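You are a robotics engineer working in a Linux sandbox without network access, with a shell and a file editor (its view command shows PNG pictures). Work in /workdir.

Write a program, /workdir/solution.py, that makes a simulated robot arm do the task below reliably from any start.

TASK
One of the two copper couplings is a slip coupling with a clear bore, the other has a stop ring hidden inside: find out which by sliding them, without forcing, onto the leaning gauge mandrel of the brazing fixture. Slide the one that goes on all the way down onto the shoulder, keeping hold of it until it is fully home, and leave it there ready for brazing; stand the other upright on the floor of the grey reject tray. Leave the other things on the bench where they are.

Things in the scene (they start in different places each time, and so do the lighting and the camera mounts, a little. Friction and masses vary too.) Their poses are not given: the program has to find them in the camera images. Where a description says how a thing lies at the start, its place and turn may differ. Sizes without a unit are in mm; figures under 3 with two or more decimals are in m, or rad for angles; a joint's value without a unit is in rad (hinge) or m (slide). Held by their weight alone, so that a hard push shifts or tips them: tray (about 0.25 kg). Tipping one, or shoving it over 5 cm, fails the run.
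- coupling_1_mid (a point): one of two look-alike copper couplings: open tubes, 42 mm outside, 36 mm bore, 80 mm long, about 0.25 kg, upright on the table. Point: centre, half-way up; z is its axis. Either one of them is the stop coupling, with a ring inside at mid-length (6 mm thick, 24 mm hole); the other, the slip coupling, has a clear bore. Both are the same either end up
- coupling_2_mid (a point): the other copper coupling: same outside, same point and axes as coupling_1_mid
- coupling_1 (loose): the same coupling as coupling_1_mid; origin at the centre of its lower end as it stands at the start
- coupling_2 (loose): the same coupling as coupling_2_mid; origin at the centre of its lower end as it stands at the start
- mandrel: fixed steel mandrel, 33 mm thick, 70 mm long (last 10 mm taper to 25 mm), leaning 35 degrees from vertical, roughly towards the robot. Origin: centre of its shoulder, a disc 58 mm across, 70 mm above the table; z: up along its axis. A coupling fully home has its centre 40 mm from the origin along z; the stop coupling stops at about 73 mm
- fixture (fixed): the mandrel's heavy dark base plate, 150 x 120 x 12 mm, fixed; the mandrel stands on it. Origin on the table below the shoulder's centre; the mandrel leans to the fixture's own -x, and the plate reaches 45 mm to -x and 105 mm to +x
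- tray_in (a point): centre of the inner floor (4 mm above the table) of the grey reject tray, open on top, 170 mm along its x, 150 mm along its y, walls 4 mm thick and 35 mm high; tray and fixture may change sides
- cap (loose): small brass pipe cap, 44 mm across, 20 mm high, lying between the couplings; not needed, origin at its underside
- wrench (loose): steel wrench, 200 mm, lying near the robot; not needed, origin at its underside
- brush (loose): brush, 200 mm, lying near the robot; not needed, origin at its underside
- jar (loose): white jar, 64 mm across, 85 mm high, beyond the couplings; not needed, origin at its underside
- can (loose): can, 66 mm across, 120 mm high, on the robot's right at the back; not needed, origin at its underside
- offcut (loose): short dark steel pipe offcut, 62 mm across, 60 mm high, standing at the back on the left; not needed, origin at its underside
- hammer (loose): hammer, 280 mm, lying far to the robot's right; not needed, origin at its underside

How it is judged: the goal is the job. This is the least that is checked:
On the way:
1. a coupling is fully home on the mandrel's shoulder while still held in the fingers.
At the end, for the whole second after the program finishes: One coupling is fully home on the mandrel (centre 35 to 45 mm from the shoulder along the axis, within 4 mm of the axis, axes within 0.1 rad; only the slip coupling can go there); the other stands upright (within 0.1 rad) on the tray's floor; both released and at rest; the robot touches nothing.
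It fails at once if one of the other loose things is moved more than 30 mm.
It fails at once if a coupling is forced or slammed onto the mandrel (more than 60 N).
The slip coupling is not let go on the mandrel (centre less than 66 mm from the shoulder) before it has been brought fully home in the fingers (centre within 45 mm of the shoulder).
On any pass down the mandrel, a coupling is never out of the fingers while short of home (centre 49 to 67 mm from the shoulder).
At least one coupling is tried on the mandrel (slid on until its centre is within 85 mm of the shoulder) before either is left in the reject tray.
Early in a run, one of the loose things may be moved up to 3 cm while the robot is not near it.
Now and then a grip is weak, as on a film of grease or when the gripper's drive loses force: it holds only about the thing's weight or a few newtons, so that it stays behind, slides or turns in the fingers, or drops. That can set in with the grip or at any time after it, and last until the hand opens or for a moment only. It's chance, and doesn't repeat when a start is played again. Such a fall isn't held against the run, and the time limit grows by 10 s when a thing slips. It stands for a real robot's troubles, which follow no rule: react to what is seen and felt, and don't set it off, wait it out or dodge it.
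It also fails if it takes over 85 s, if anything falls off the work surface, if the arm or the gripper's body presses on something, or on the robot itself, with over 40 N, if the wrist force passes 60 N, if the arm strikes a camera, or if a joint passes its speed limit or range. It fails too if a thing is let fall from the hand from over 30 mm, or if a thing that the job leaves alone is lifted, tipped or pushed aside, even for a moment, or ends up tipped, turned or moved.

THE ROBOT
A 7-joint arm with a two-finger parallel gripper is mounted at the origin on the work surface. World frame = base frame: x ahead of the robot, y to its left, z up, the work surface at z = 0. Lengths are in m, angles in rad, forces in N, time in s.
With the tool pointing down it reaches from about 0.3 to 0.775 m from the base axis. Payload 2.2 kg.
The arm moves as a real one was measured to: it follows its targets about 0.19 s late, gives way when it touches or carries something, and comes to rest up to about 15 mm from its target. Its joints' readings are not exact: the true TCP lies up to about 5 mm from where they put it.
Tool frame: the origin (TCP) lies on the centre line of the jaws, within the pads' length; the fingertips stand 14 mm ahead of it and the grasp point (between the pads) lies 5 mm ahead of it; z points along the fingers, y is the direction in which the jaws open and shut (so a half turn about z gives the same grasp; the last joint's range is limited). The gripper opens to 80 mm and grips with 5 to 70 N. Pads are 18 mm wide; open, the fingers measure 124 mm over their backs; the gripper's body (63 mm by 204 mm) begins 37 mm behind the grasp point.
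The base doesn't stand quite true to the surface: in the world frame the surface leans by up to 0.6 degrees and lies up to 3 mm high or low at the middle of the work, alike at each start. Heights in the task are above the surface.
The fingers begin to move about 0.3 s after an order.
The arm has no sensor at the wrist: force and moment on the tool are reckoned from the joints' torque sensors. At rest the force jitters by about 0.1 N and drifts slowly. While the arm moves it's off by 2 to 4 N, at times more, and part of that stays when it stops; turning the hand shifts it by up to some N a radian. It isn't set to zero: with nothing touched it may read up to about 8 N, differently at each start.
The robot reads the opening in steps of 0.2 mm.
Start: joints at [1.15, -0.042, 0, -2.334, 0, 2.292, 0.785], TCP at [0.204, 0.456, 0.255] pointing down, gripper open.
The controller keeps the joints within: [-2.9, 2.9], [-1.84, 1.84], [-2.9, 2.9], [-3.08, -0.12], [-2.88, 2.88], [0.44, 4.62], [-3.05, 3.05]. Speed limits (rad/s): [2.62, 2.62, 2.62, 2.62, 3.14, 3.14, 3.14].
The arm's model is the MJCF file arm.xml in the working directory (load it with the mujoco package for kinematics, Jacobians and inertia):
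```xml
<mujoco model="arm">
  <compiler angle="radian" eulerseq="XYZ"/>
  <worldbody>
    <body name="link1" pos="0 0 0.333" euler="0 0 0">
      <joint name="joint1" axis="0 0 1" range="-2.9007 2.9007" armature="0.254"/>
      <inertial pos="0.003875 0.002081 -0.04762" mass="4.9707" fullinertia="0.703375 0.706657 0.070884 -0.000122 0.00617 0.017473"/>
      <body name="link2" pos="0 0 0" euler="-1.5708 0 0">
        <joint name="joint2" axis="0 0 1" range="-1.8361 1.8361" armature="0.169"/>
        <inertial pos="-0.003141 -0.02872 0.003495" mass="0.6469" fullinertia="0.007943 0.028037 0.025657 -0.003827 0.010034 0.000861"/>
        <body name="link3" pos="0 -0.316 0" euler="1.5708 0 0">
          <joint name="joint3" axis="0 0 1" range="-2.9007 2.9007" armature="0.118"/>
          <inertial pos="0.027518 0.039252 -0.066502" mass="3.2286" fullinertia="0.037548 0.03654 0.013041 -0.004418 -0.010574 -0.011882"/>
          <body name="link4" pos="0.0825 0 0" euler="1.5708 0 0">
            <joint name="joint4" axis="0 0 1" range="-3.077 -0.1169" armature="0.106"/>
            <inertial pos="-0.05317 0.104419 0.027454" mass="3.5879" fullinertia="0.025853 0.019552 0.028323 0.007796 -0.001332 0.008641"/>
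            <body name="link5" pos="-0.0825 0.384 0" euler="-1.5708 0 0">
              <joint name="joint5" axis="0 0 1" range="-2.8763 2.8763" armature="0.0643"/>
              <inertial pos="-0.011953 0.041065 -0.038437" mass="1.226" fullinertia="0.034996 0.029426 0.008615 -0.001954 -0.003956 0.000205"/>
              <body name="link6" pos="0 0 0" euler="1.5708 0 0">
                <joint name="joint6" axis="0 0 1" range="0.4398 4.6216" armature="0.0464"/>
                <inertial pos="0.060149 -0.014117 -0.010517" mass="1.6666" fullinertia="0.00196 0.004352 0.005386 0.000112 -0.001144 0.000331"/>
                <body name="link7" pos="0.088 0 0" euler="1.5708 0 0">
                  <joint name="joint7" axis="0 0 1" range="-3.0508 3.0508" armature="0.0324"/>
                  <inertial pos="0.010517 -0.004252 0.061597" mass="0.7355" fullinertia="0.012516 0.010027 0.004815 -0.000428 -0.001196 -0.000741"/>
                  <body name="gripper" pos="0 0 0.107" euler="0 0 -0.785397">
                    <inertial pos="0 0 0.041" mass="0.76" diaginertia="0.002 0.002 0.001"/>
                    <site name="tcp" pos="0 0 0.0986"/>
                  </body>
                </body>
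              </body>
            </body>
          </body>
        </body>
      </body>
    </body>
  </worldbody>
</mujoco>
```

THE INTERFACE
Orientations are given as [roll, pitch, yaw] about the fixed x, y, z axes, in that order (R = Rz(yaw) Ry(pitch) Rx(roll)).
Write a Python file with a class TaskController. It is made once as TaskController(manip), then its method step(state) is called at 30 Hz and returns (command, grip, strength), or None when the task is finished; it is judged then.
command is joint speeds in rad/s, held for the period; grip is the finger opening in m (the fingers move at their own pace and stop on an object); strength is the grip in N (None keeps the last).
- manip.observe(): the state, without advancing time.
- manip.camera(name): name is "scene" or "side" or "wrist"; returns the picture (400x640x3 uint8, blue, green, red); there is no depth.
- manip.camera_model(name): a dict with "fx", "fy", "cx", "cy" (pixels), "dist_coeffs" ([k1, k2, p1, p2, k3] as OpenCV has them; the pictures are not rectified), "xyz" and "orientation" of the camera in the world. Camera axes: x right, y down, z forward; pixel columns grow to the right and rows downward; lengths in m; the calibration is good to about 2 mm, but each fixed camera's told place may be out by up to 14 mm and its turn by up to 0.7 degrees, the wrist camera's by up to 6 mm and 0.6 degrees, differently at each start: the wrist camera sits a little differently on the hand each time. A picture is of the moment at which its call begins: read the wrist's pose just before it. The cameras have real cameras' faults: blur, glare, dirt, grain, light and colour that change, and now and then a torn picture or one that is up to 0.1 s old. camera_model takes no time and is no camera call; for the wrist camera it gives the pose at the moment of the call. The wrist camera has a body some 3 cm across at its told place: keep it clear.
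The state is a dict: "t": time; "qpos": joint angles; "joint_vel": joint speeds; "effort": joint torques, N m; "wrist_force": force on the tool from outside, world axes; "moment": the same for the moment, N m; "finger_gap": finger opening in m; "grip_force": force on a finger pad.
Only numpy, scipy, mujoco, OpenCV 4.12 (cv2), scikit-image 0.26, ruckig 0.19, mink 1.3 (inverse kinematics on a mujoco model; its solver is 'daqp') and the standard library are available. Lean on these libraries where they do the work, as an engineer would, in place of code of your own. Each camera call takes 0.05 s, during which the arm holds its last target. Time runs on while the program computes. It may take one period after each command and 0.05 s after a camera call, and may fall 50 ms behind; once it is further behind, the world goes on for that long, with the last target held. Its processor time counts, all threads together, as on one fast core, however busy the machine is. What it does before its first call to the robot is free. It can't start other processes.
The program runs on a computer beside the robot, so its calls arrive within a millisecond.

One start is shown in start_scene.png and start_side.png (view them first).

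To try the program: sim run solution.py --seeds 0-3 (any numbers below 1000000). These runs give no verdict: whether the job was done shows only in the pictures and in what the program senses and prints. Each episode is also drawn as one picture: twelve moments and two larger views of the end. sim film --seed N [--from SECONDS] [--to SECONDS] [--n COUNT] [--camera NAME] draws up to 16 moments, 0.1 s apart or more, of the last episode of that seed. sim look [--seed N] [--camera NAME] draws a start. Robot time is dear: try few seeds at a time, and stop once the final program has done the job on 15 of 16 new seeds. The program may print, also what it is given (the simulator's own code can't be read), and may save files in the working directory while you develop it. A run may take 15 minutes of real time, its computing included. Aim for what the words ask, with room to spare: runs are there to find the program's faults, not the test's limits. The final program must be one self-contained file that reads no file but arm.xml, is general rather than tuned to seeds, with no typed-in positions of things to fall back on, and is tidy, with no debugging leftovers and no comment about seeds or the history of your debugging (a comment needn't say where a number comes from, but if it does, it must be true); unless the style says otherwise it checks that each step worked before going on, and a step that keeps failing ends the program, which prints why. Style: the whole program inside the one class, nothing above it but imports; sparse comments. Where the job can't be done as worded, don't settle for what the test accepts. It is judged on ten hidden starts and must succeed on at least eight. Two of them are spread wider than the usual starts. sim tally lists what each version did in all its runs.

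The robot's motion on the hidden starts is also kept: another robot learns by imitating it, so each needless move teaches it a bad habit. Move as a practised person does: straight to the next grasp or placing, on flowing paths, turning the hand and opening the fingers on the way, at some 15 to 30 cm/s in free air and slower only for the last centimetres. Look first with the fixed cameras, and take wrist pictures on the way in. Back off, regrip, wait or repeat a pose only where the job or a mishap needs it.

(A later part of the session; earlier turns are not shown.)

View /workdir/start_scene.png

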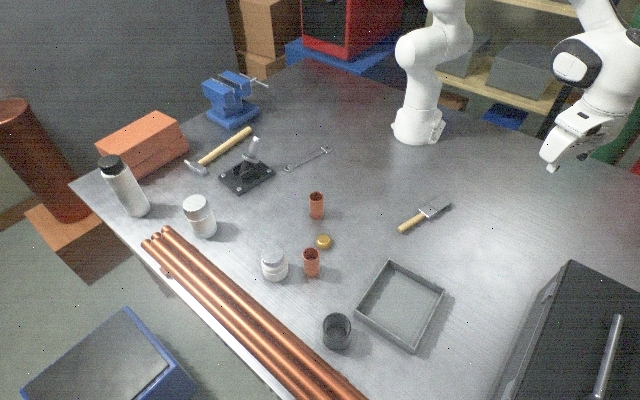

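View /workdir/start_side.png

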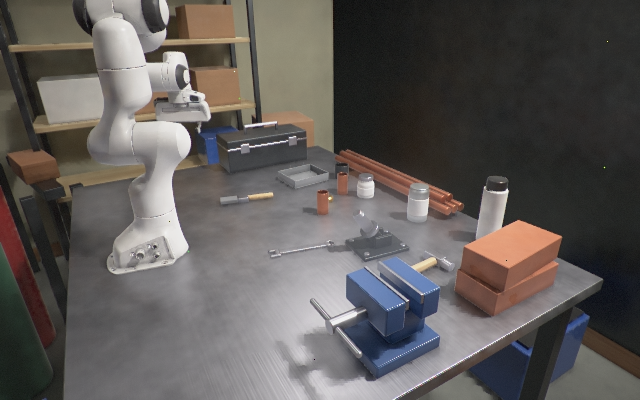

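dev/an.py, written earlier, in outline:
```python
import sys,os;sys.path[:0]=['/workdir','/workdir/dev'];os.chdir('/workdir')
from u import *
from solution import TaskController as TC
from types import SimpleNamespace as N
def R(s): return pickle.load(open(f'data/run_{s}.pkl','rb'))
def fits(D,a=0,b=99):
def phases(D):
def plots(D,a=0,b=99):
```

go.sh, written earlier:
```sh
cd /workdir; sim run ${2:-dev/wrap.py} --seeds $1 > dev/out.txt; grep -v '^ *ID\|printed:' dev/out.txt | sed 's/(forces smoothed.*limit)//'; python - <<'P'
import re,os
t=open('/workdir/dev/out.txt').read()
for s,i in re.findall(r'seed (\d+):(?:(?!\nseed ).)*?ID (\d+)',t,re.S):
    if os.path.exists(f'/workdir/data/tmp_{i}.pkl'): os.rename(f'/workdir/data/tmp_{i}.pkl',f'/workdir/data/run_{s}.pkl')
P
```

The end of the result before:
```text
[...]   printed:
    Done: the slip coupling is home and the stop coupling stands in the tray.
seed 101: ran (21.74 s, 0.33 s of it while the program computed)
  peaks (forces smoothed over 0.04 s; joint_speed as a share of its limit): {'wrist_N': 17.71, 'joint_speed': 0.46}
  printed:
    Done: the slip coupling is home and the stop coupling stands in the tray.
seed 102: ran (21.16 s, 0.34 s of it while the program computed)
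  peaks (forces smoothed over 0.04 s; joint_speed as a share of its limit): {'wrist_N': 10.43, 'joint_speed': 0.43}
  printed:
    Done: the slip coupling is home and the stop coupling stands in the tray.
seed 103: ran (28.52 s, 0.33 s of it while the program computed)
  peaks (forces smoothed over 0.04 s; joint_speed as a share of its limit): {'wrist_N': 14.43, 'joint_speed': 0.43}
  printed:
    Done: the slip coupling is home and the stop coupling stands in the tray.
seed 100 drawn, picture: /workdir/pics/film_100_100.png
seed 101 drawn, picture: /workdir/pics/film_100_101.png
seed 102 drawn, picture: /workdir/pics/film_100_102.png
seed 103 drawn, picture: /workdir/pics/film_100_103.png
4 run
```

```bash
cd /workdir && cat > dev/ends.py <<'E'
import sys,glob,cv2,numpy as np,os
o=[]
for s in sys.argv[1:]:
    f=max(glob.glob(f'/workdir/pics/film_*_{s}.png'),key=os.path.getmtime);im=cv2.imread(f)
    a=cv2.resize(im[0:225,0:300],(600,450));b=cv2.resize(im[450:675,900:],(600,450))
    r=np.hstack([a,b,im[675:]]);cv2.putText(r,s,(10,60),0,1.2,(0,255,255),2);o.append(r)
cv2.imwrite('/workdir/dev/e.png',np.vstack(o))
E
python dev/ends.py 100 101 102 103
```

View /workdir/dev/e.png

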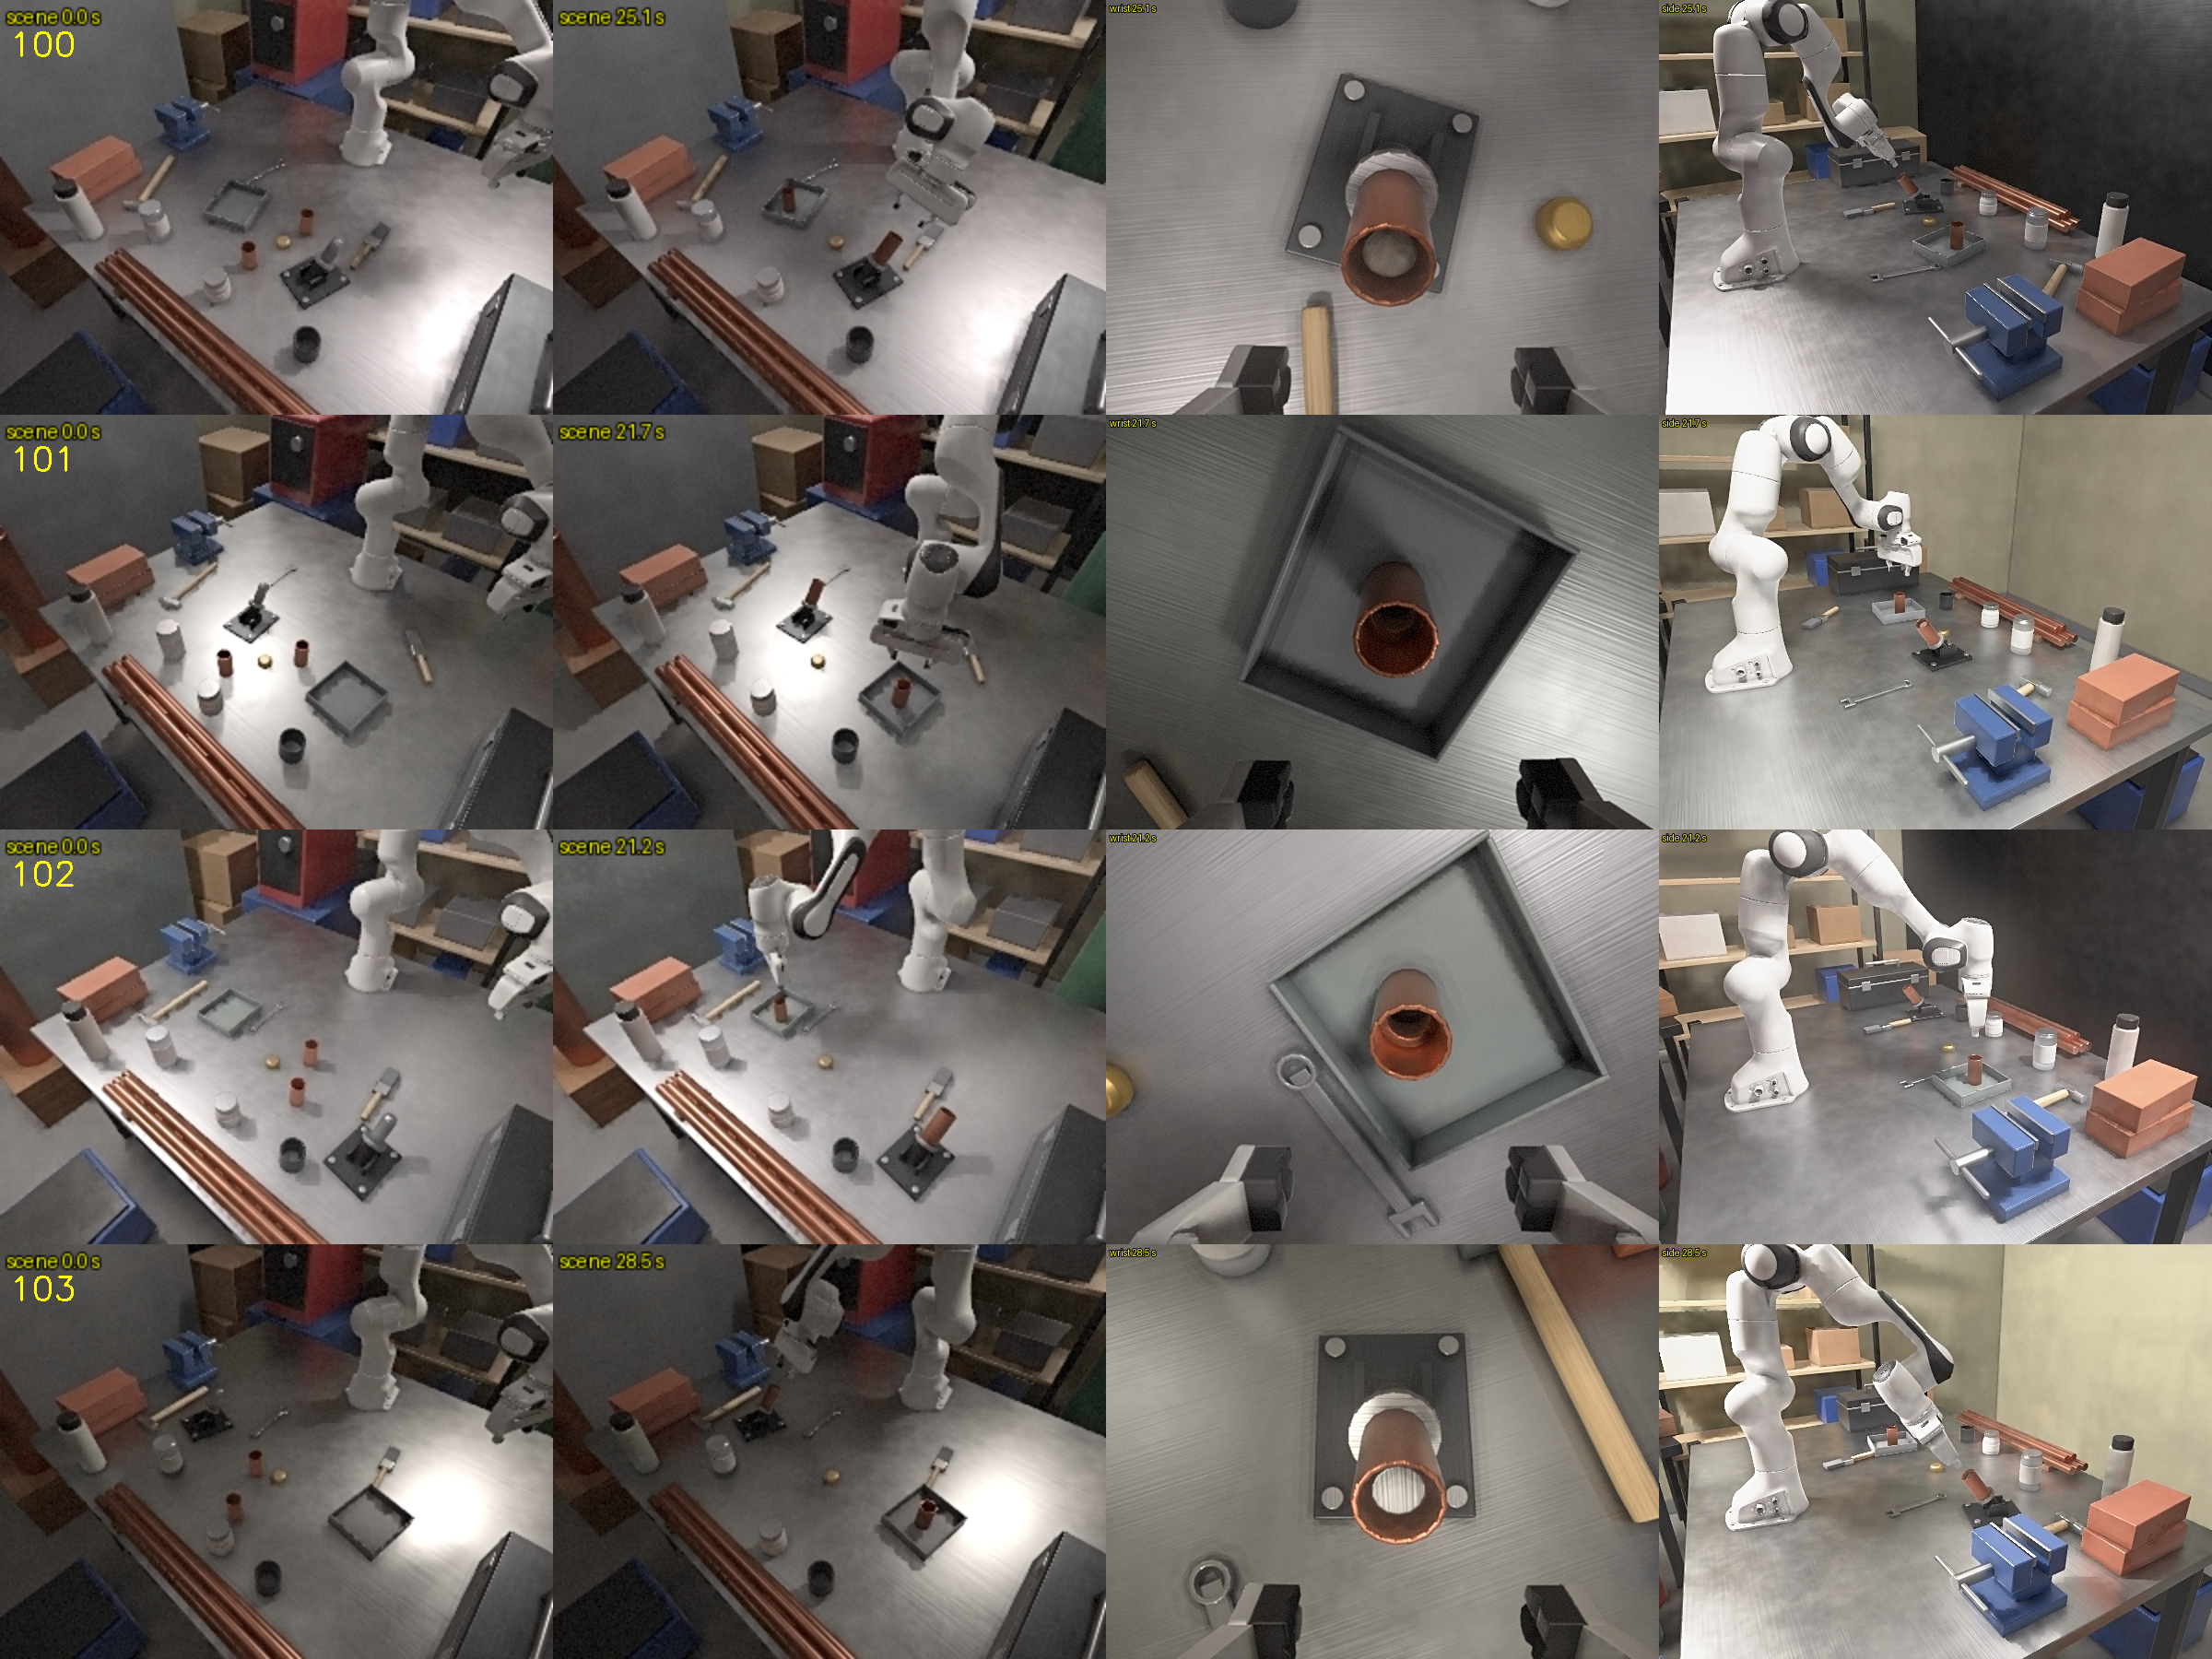

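```bash
cd /workdir && sim run solution.py --seeds 104-107 | grep -v 'drawn\|printed:' | sed 's/(forces smoothed.*limit)//'; python dev/ends.py 104 105 106 107
```

View /workdir/dev/e.png

```text
seed 104: ran (28.87 s, 0.31 s of it while the program computed)
  peaks : {'wrist_N': 13.09, 'joint_speed': 0.45}
    9.2 s: the coupling has slid -2 mm and turned 0.06 rad in the fingers.
    13.1 s: the coupling has slid 2 mm and turned 0.05 rad in the fingers.
    22.8 s: the coupling has slid 4 mm and turned 0.09 rad in the fingers.
    Done: the slip coupling is home and the stop coupling stands in the tray.
seed 105: ran (20.61 s, 0.31 s of it while the program computed)
  peaks : {'wrist_N': 11.73, 'joint_speed': 0.42}
    Done: the slip coupling is home and the stop coupling stands in the tray.
seed 106: ran (20.72 s, 0.3 s of it while the program computed)
  peaks : {'wrist_N': 11.88, 'joint_speed': 0.44}
    7.0 s: the coupling has slid 1 mm and turned 0.07 rad in the fingers.
    Done: the slip coupling is home and the stop coupling stands in the tray.
seed 107: ran (20.6 s, 0.32 s of it while the program computed)
  peaks : {'wrist_N': 12.8, 'joint_speed': 0.35}
    Done: the slip coupling is home and the stop coupling stands in the tray.
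4 run
```

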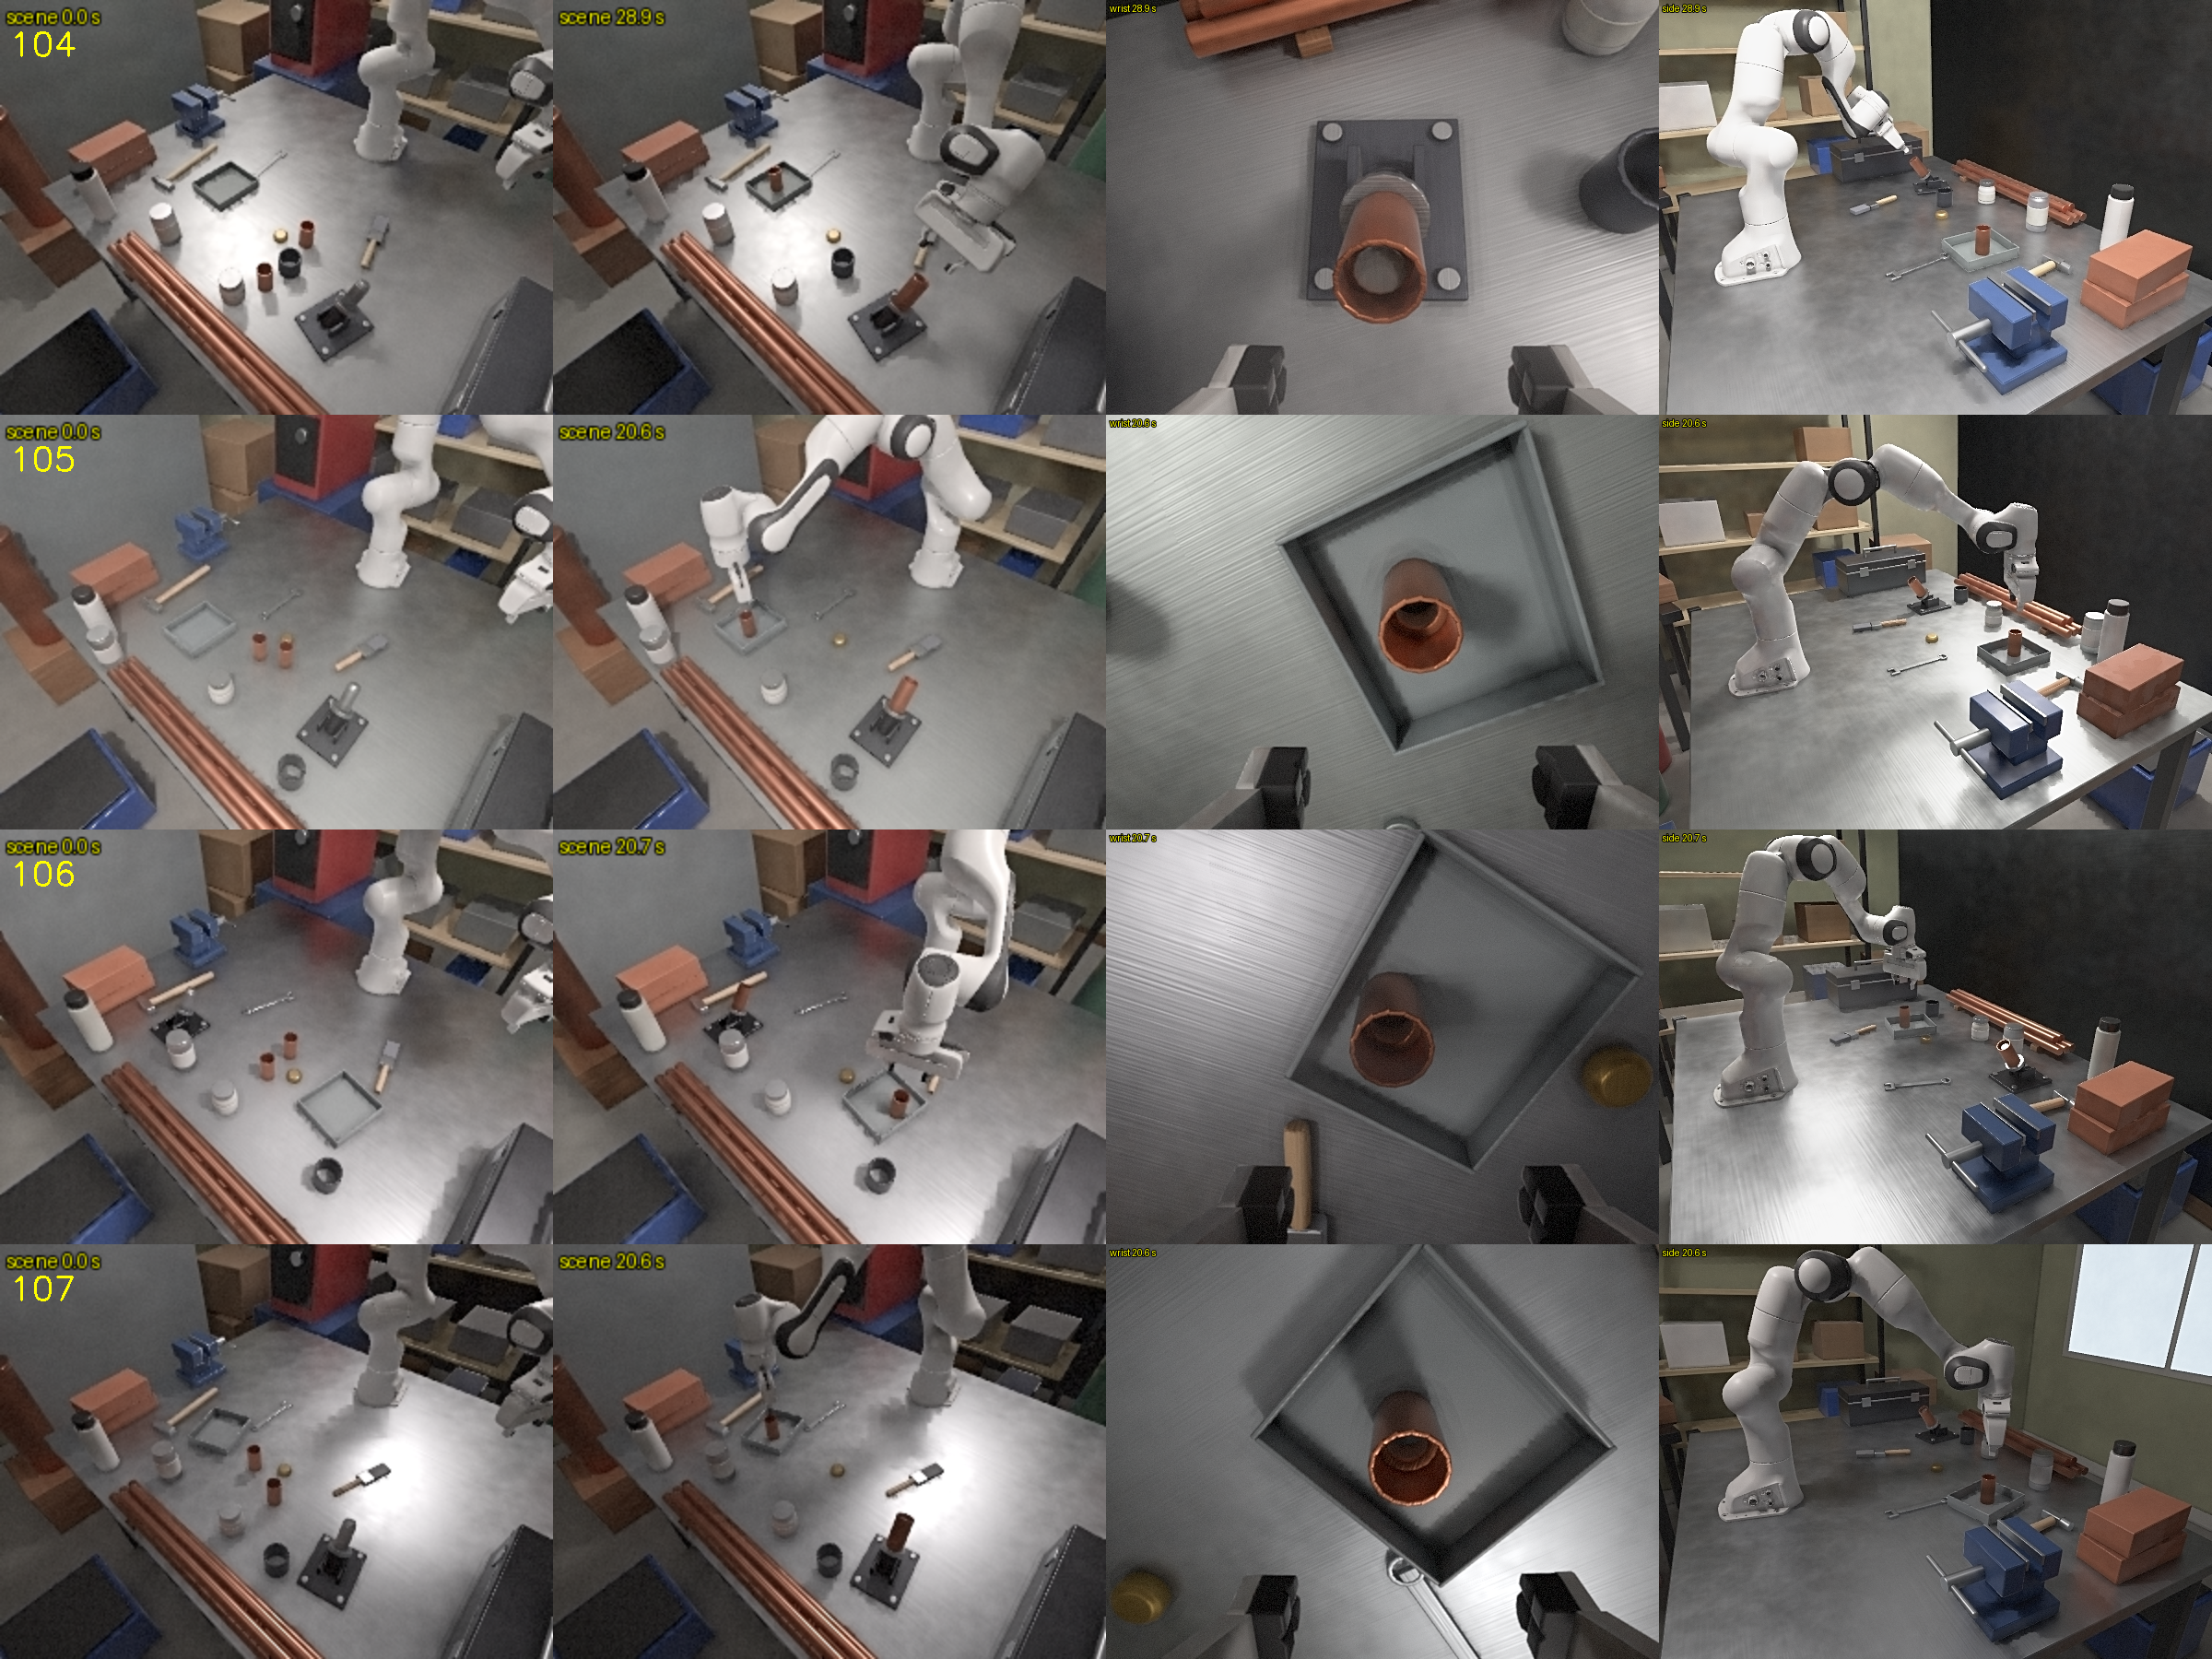

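```bash
cd /workdir && bash dev/go.sh 104,106; cd dev; python an.py 106 | head -1; python an.py 104; cat grab.py; cat > tr.py <<'E'
from an import *
o=[]
for s in sys.argv[1:]:
    D=R(s);t,n,im,lens,pose,hand=[p for p in D['pics'] if p[1]=='scene'][0];v=c.develop(im,lens,pose);f=c.find_fixture(v);T=c.find_tray(v,f)
    print(s,'fixture corr',(D['log'][-1]['fix']-f)[:3,3]*1e3,'tray',T[:2,3]*1e3)
    im=cv2.resize(im,None,fx=2,fy=2)
    P=c.apply(T,np.array([[.087,.077,.035],[.087,-.077,.035],[-.087,-.077,.035],[-.087,.077,.035]]));cv2.polylines(im,[(c.project(v,P)*2).astype('i4')],True,(0,255,0))
    for u in c.trace(v,c.fixture_outline,f)[1]: cv2.circle(im,tuple((u*2).astype(int)),1,(0,0,255),-1)
    o.append(im[200:760,250:1050])
cv2.imwrite('dev/e.png',grid(o,2))
E
python tr.py 104 106 29 46 49 51 16 18
```

View /workdir/dev/e.png

```text
seed 104: ran (27.18 s, 0.32 s of it while the program computed)
  peaks : {'wrist_N': 11.93, 'joint_speed': 0.44}
    Done: the slip coupling is home and the stop coupling stands in the tray.
seed 106: ran (20.78 s, 0.33 s of it while the program computed)
  peaks : {'wrist_N': 13.87, 'joint_speed': 0.4}
    Done: the slip coupling is home and the stop coupling stands in the tray.
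seed 104 drawn, picture: /workdir/pics/film_106_104.png
seed 106 drawn, picture: /workdir/pics/film_106_106.png
2 run
0.0 pick/cross | 2.5 pick/travel | 3.6 pick/until | 3.9 pick/close/until | 4.5 pick/travel | 5.1 gauge/cross | 6.5 gauge/travel | 7.1 gauge/until | 7.3 gauge/slide_on | 10.1 release/open/until | 10.6 release/travel | 11.1 pick/cross | 12.6 pick/travel | 13.7 pick/until | 14.0 pick/close/until | 14.6 pick/travel | 15.1 set_down/cross | 16.0 set_down/travel | 16.6 set_down | 17.6 set_down/release/open/until | 18.2 set_down/release/travel | 18.9 wait
0.0 pick/cross | 2.3 pick/travel | 3.4 pick/until | 3.7 pick/close/until | 4.3 pick/travel | 4.9 gauge/cross | 6.3 gauge/travel | 6.9 gauge/until | 7.2 gauge/slide_on | 9.1 withdraw/travel | 10.0 set_down/cross | 12.4 set_down/travel | 13.0 set_down | 14.1 set_down/release/open/until | 14.6 set_down/release/travel | 15.3 pick/cross | 16.7 pick/travel | 17.9 pick/until | 18.1 pick/close/until | 18.8 pick/travel | 19.3 gauge/cross | 20.7 gauge/travel | 21.2 gauge/until | 21.6 gauge/slide_on | 24.2 release/open/until | 24.8 release/travel | 25.3 wait
3 2.13 _resting [539.2  76.8  38.6   0.2  -0.6  -0. ] 0.75
4 2.45 _resting [533.9  76.   36.9  -0.1   0.2   0. ] 0.66
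5 2.77 _resting [528.6  75.6  38.   -0.4   0.1  -0. ] 0.75
6 3.08 _resting [528.5  76.4  39.   -0.9  -0.1  -0. ] 0.96
7 3.40 _resting [528.7  77.6  39.7  -1.4  -0.2  -0. ] 0.95
8 4.32 fit_held [ 0.5  0.1  0.3 -4.2 -0.5  0. ] 0.96
9 5.17 fit_held [-0.   0.1 -0.1 -3.   0.5 -0. ] 0.94
10 5.72 fit_held [-0.   0.2 -0.1 -3.5  3.   0. ] 0.94
11 6.27 fit_held [-0.1  0.1 -0.  -3.4  3.4  0. ] 0.92
11 6.27 _fixture [ 609.1  298.3  126.9   -6.6    1.4 -264.1] 0.76
12 6.82 fit_held [-0.   0.  -0.3 -3.3 -6.3  0. ] 0.94
12 6.82 _fixture [ 613.1  294.9  130.4   -3.7   -1.8 -264.1] 0.65
13 7.07 fit_held [-0.   0.  -0.3 -2.8 -6.5  0. ] 0.92
13 7.07 _fixture [ 612.9  294.9  130.1   -2.5   -2.  -262.8] 0.65
14 7.32 fit_held [-0.   0.1 -0.3 -1.9 -6.2  0. ] 0.92
14 7.32 _fixture [ 612.2  295.7  129.6   -5.1   -2.  -264.3] 0.68
15 7.57 fit_held [-0.   0.1 -0.2 -1.  -3.9  0. ] 0.94
15 7.57 _fixture [ 611.9  295.3  129.6   -3.9   -2.2 -264.7] 0.67
16 9.12 fit_held [-0.   0.1 -0.1  0.1  4.2  0. ] 0.94
17 10.00 fit_held [-0.   0.1 -0.1  2.4 -4.1  0. ] 0.89
18 10.72 fit_held [-0.   0.1 -0.1 -0.1  0.9  0. ] 0.90
19 11.43 fit_held [-0.   0.1 -0.  -1.8  1.5  0. ] 0.92
20 12.15 fit_held [-0.1  0.1 -0.1 -2.3  0.3  0. ] 0.94
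21 12.87 fit_held [ 0.   0.1 -0.1 -2.9 -1.   0. ] 0.90
22 14.05 fit_held [-0.   0.1 -0.1 -3.4  0.   0. ] 0.96
23 15.27 release [ 527.3 -277.6   43.8  -15.7   -2.8 -478.5] 0.94
24 16.65 _resting [698.3  65.6  37.3  -0.3   0.4   0. ] 0.95
25 16.97 _resting [702.3  63.   41.   -0.5   0.1   0. ] 0.80
26 17.28 _resting [702.3  60.4  37.4  -0.6  -0.2  -0. ] 0.64
27 17.60 _resting [701.7  61.8  38.4  -0.6  -0.1  -0. ] 0.66
28 18.75 fit_held [  0.4   0.1   1.  -15.   -0.9   0. ] 0.90
29 19.60 fit_held [-0.  -0.1  0.   1.6 -4.5 -0. ] 0.86
30 20.15 fit_held [-0.  -0.  -0.3  5.8 -9.6 -0. ] 0.80
30 20.15 _fixture [ 606.   290.8  129.6   -3.4   -0.8 -266.5] 0.56
31 20.70 fit_held [-0.   0.1 -0.1 -2.9 -4.   0. ] 0.88
31 20.70 _fixture [ 609.2  294.2  126.5   -7.5    0.2 -268.3] 0.78
32 21.25 fit_held [ -0.    0.   -0.3  -4.2 -10.4   0. ] 0.88
32 21.25 _fixture [ 612.7  295.6  130.1   -4.6   -0.2 -264. ] 0.67
33 21.50 fit_held [-0.  -0.  -0.2 -3.2 -9.2  0. ] 0.88
33 21.50 _fixture [ 612.4  297.1  129.4   -8.5   -1.  -270. ] 0.64
34 21.75 fit_held [-0.  -0.1 -0.2 -1.3 -9.6  0. ] 0.88
34 21.75 _fixture [ 612.1  295.3  129.6   -3.2   -1.6 -263.9] 0.70
35 22.00 fit_held [-0.  -0.  -0.2 -2.9 -9.1  0. ] 0.86
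35 22.00 _fixture [ 612.   295.3  129.5   -4.    -2.4 -264.9] 0.69
36 24.25 fit_held [-0.1 -0.  -2.6 -6.6 17.2 -0. ] 0.71
37 25.27 release [ 626.9  294.7  100.6 -110.  -598.2 -260.8] 0.95
import numpy as np, pickle
class TaskController:
    def __init__(s, m): s.m=m
    def step(s, st):
        d={'st':st}
        for c in ('scene','side','wrist'):
            d[c+'_m']=s.m.camera_model(c)
            d[c]=[s.m.camera(c) for _ in range(2)]
        n='%06d'%(int(abs(d['scene_m']['xyz'][1])*1e8)%1000000)
        pickle.dump(d,open('/workdir/data/tmp_%s.pkl'%n,'wb'))
        print('ID',n)
        return None
104 fixture corr [ -1.7 -11.    2.4] tray [ 529. -265.]
106 fixture corr [-2.9  6.  -1.1] tray [547. 215.]
29 fixture corr [-15.8   3.4  -0.1] tray [673. 164.]
46 fixture corr [-3.3 -6.   1.9] tray [ 655. -322.]
49 fixture corr [ -5.2 -10.   -1.6] tray [535. 239.]
51 fixture corr [7.9 1.1 1.8] tray [535. 290.]
16 fixture corr [-14.  -30.3  -0.7] tray [568. 275.]
18 fixture corr [ -9.8 -19.7  -1.5] tray [616. 302.]
```

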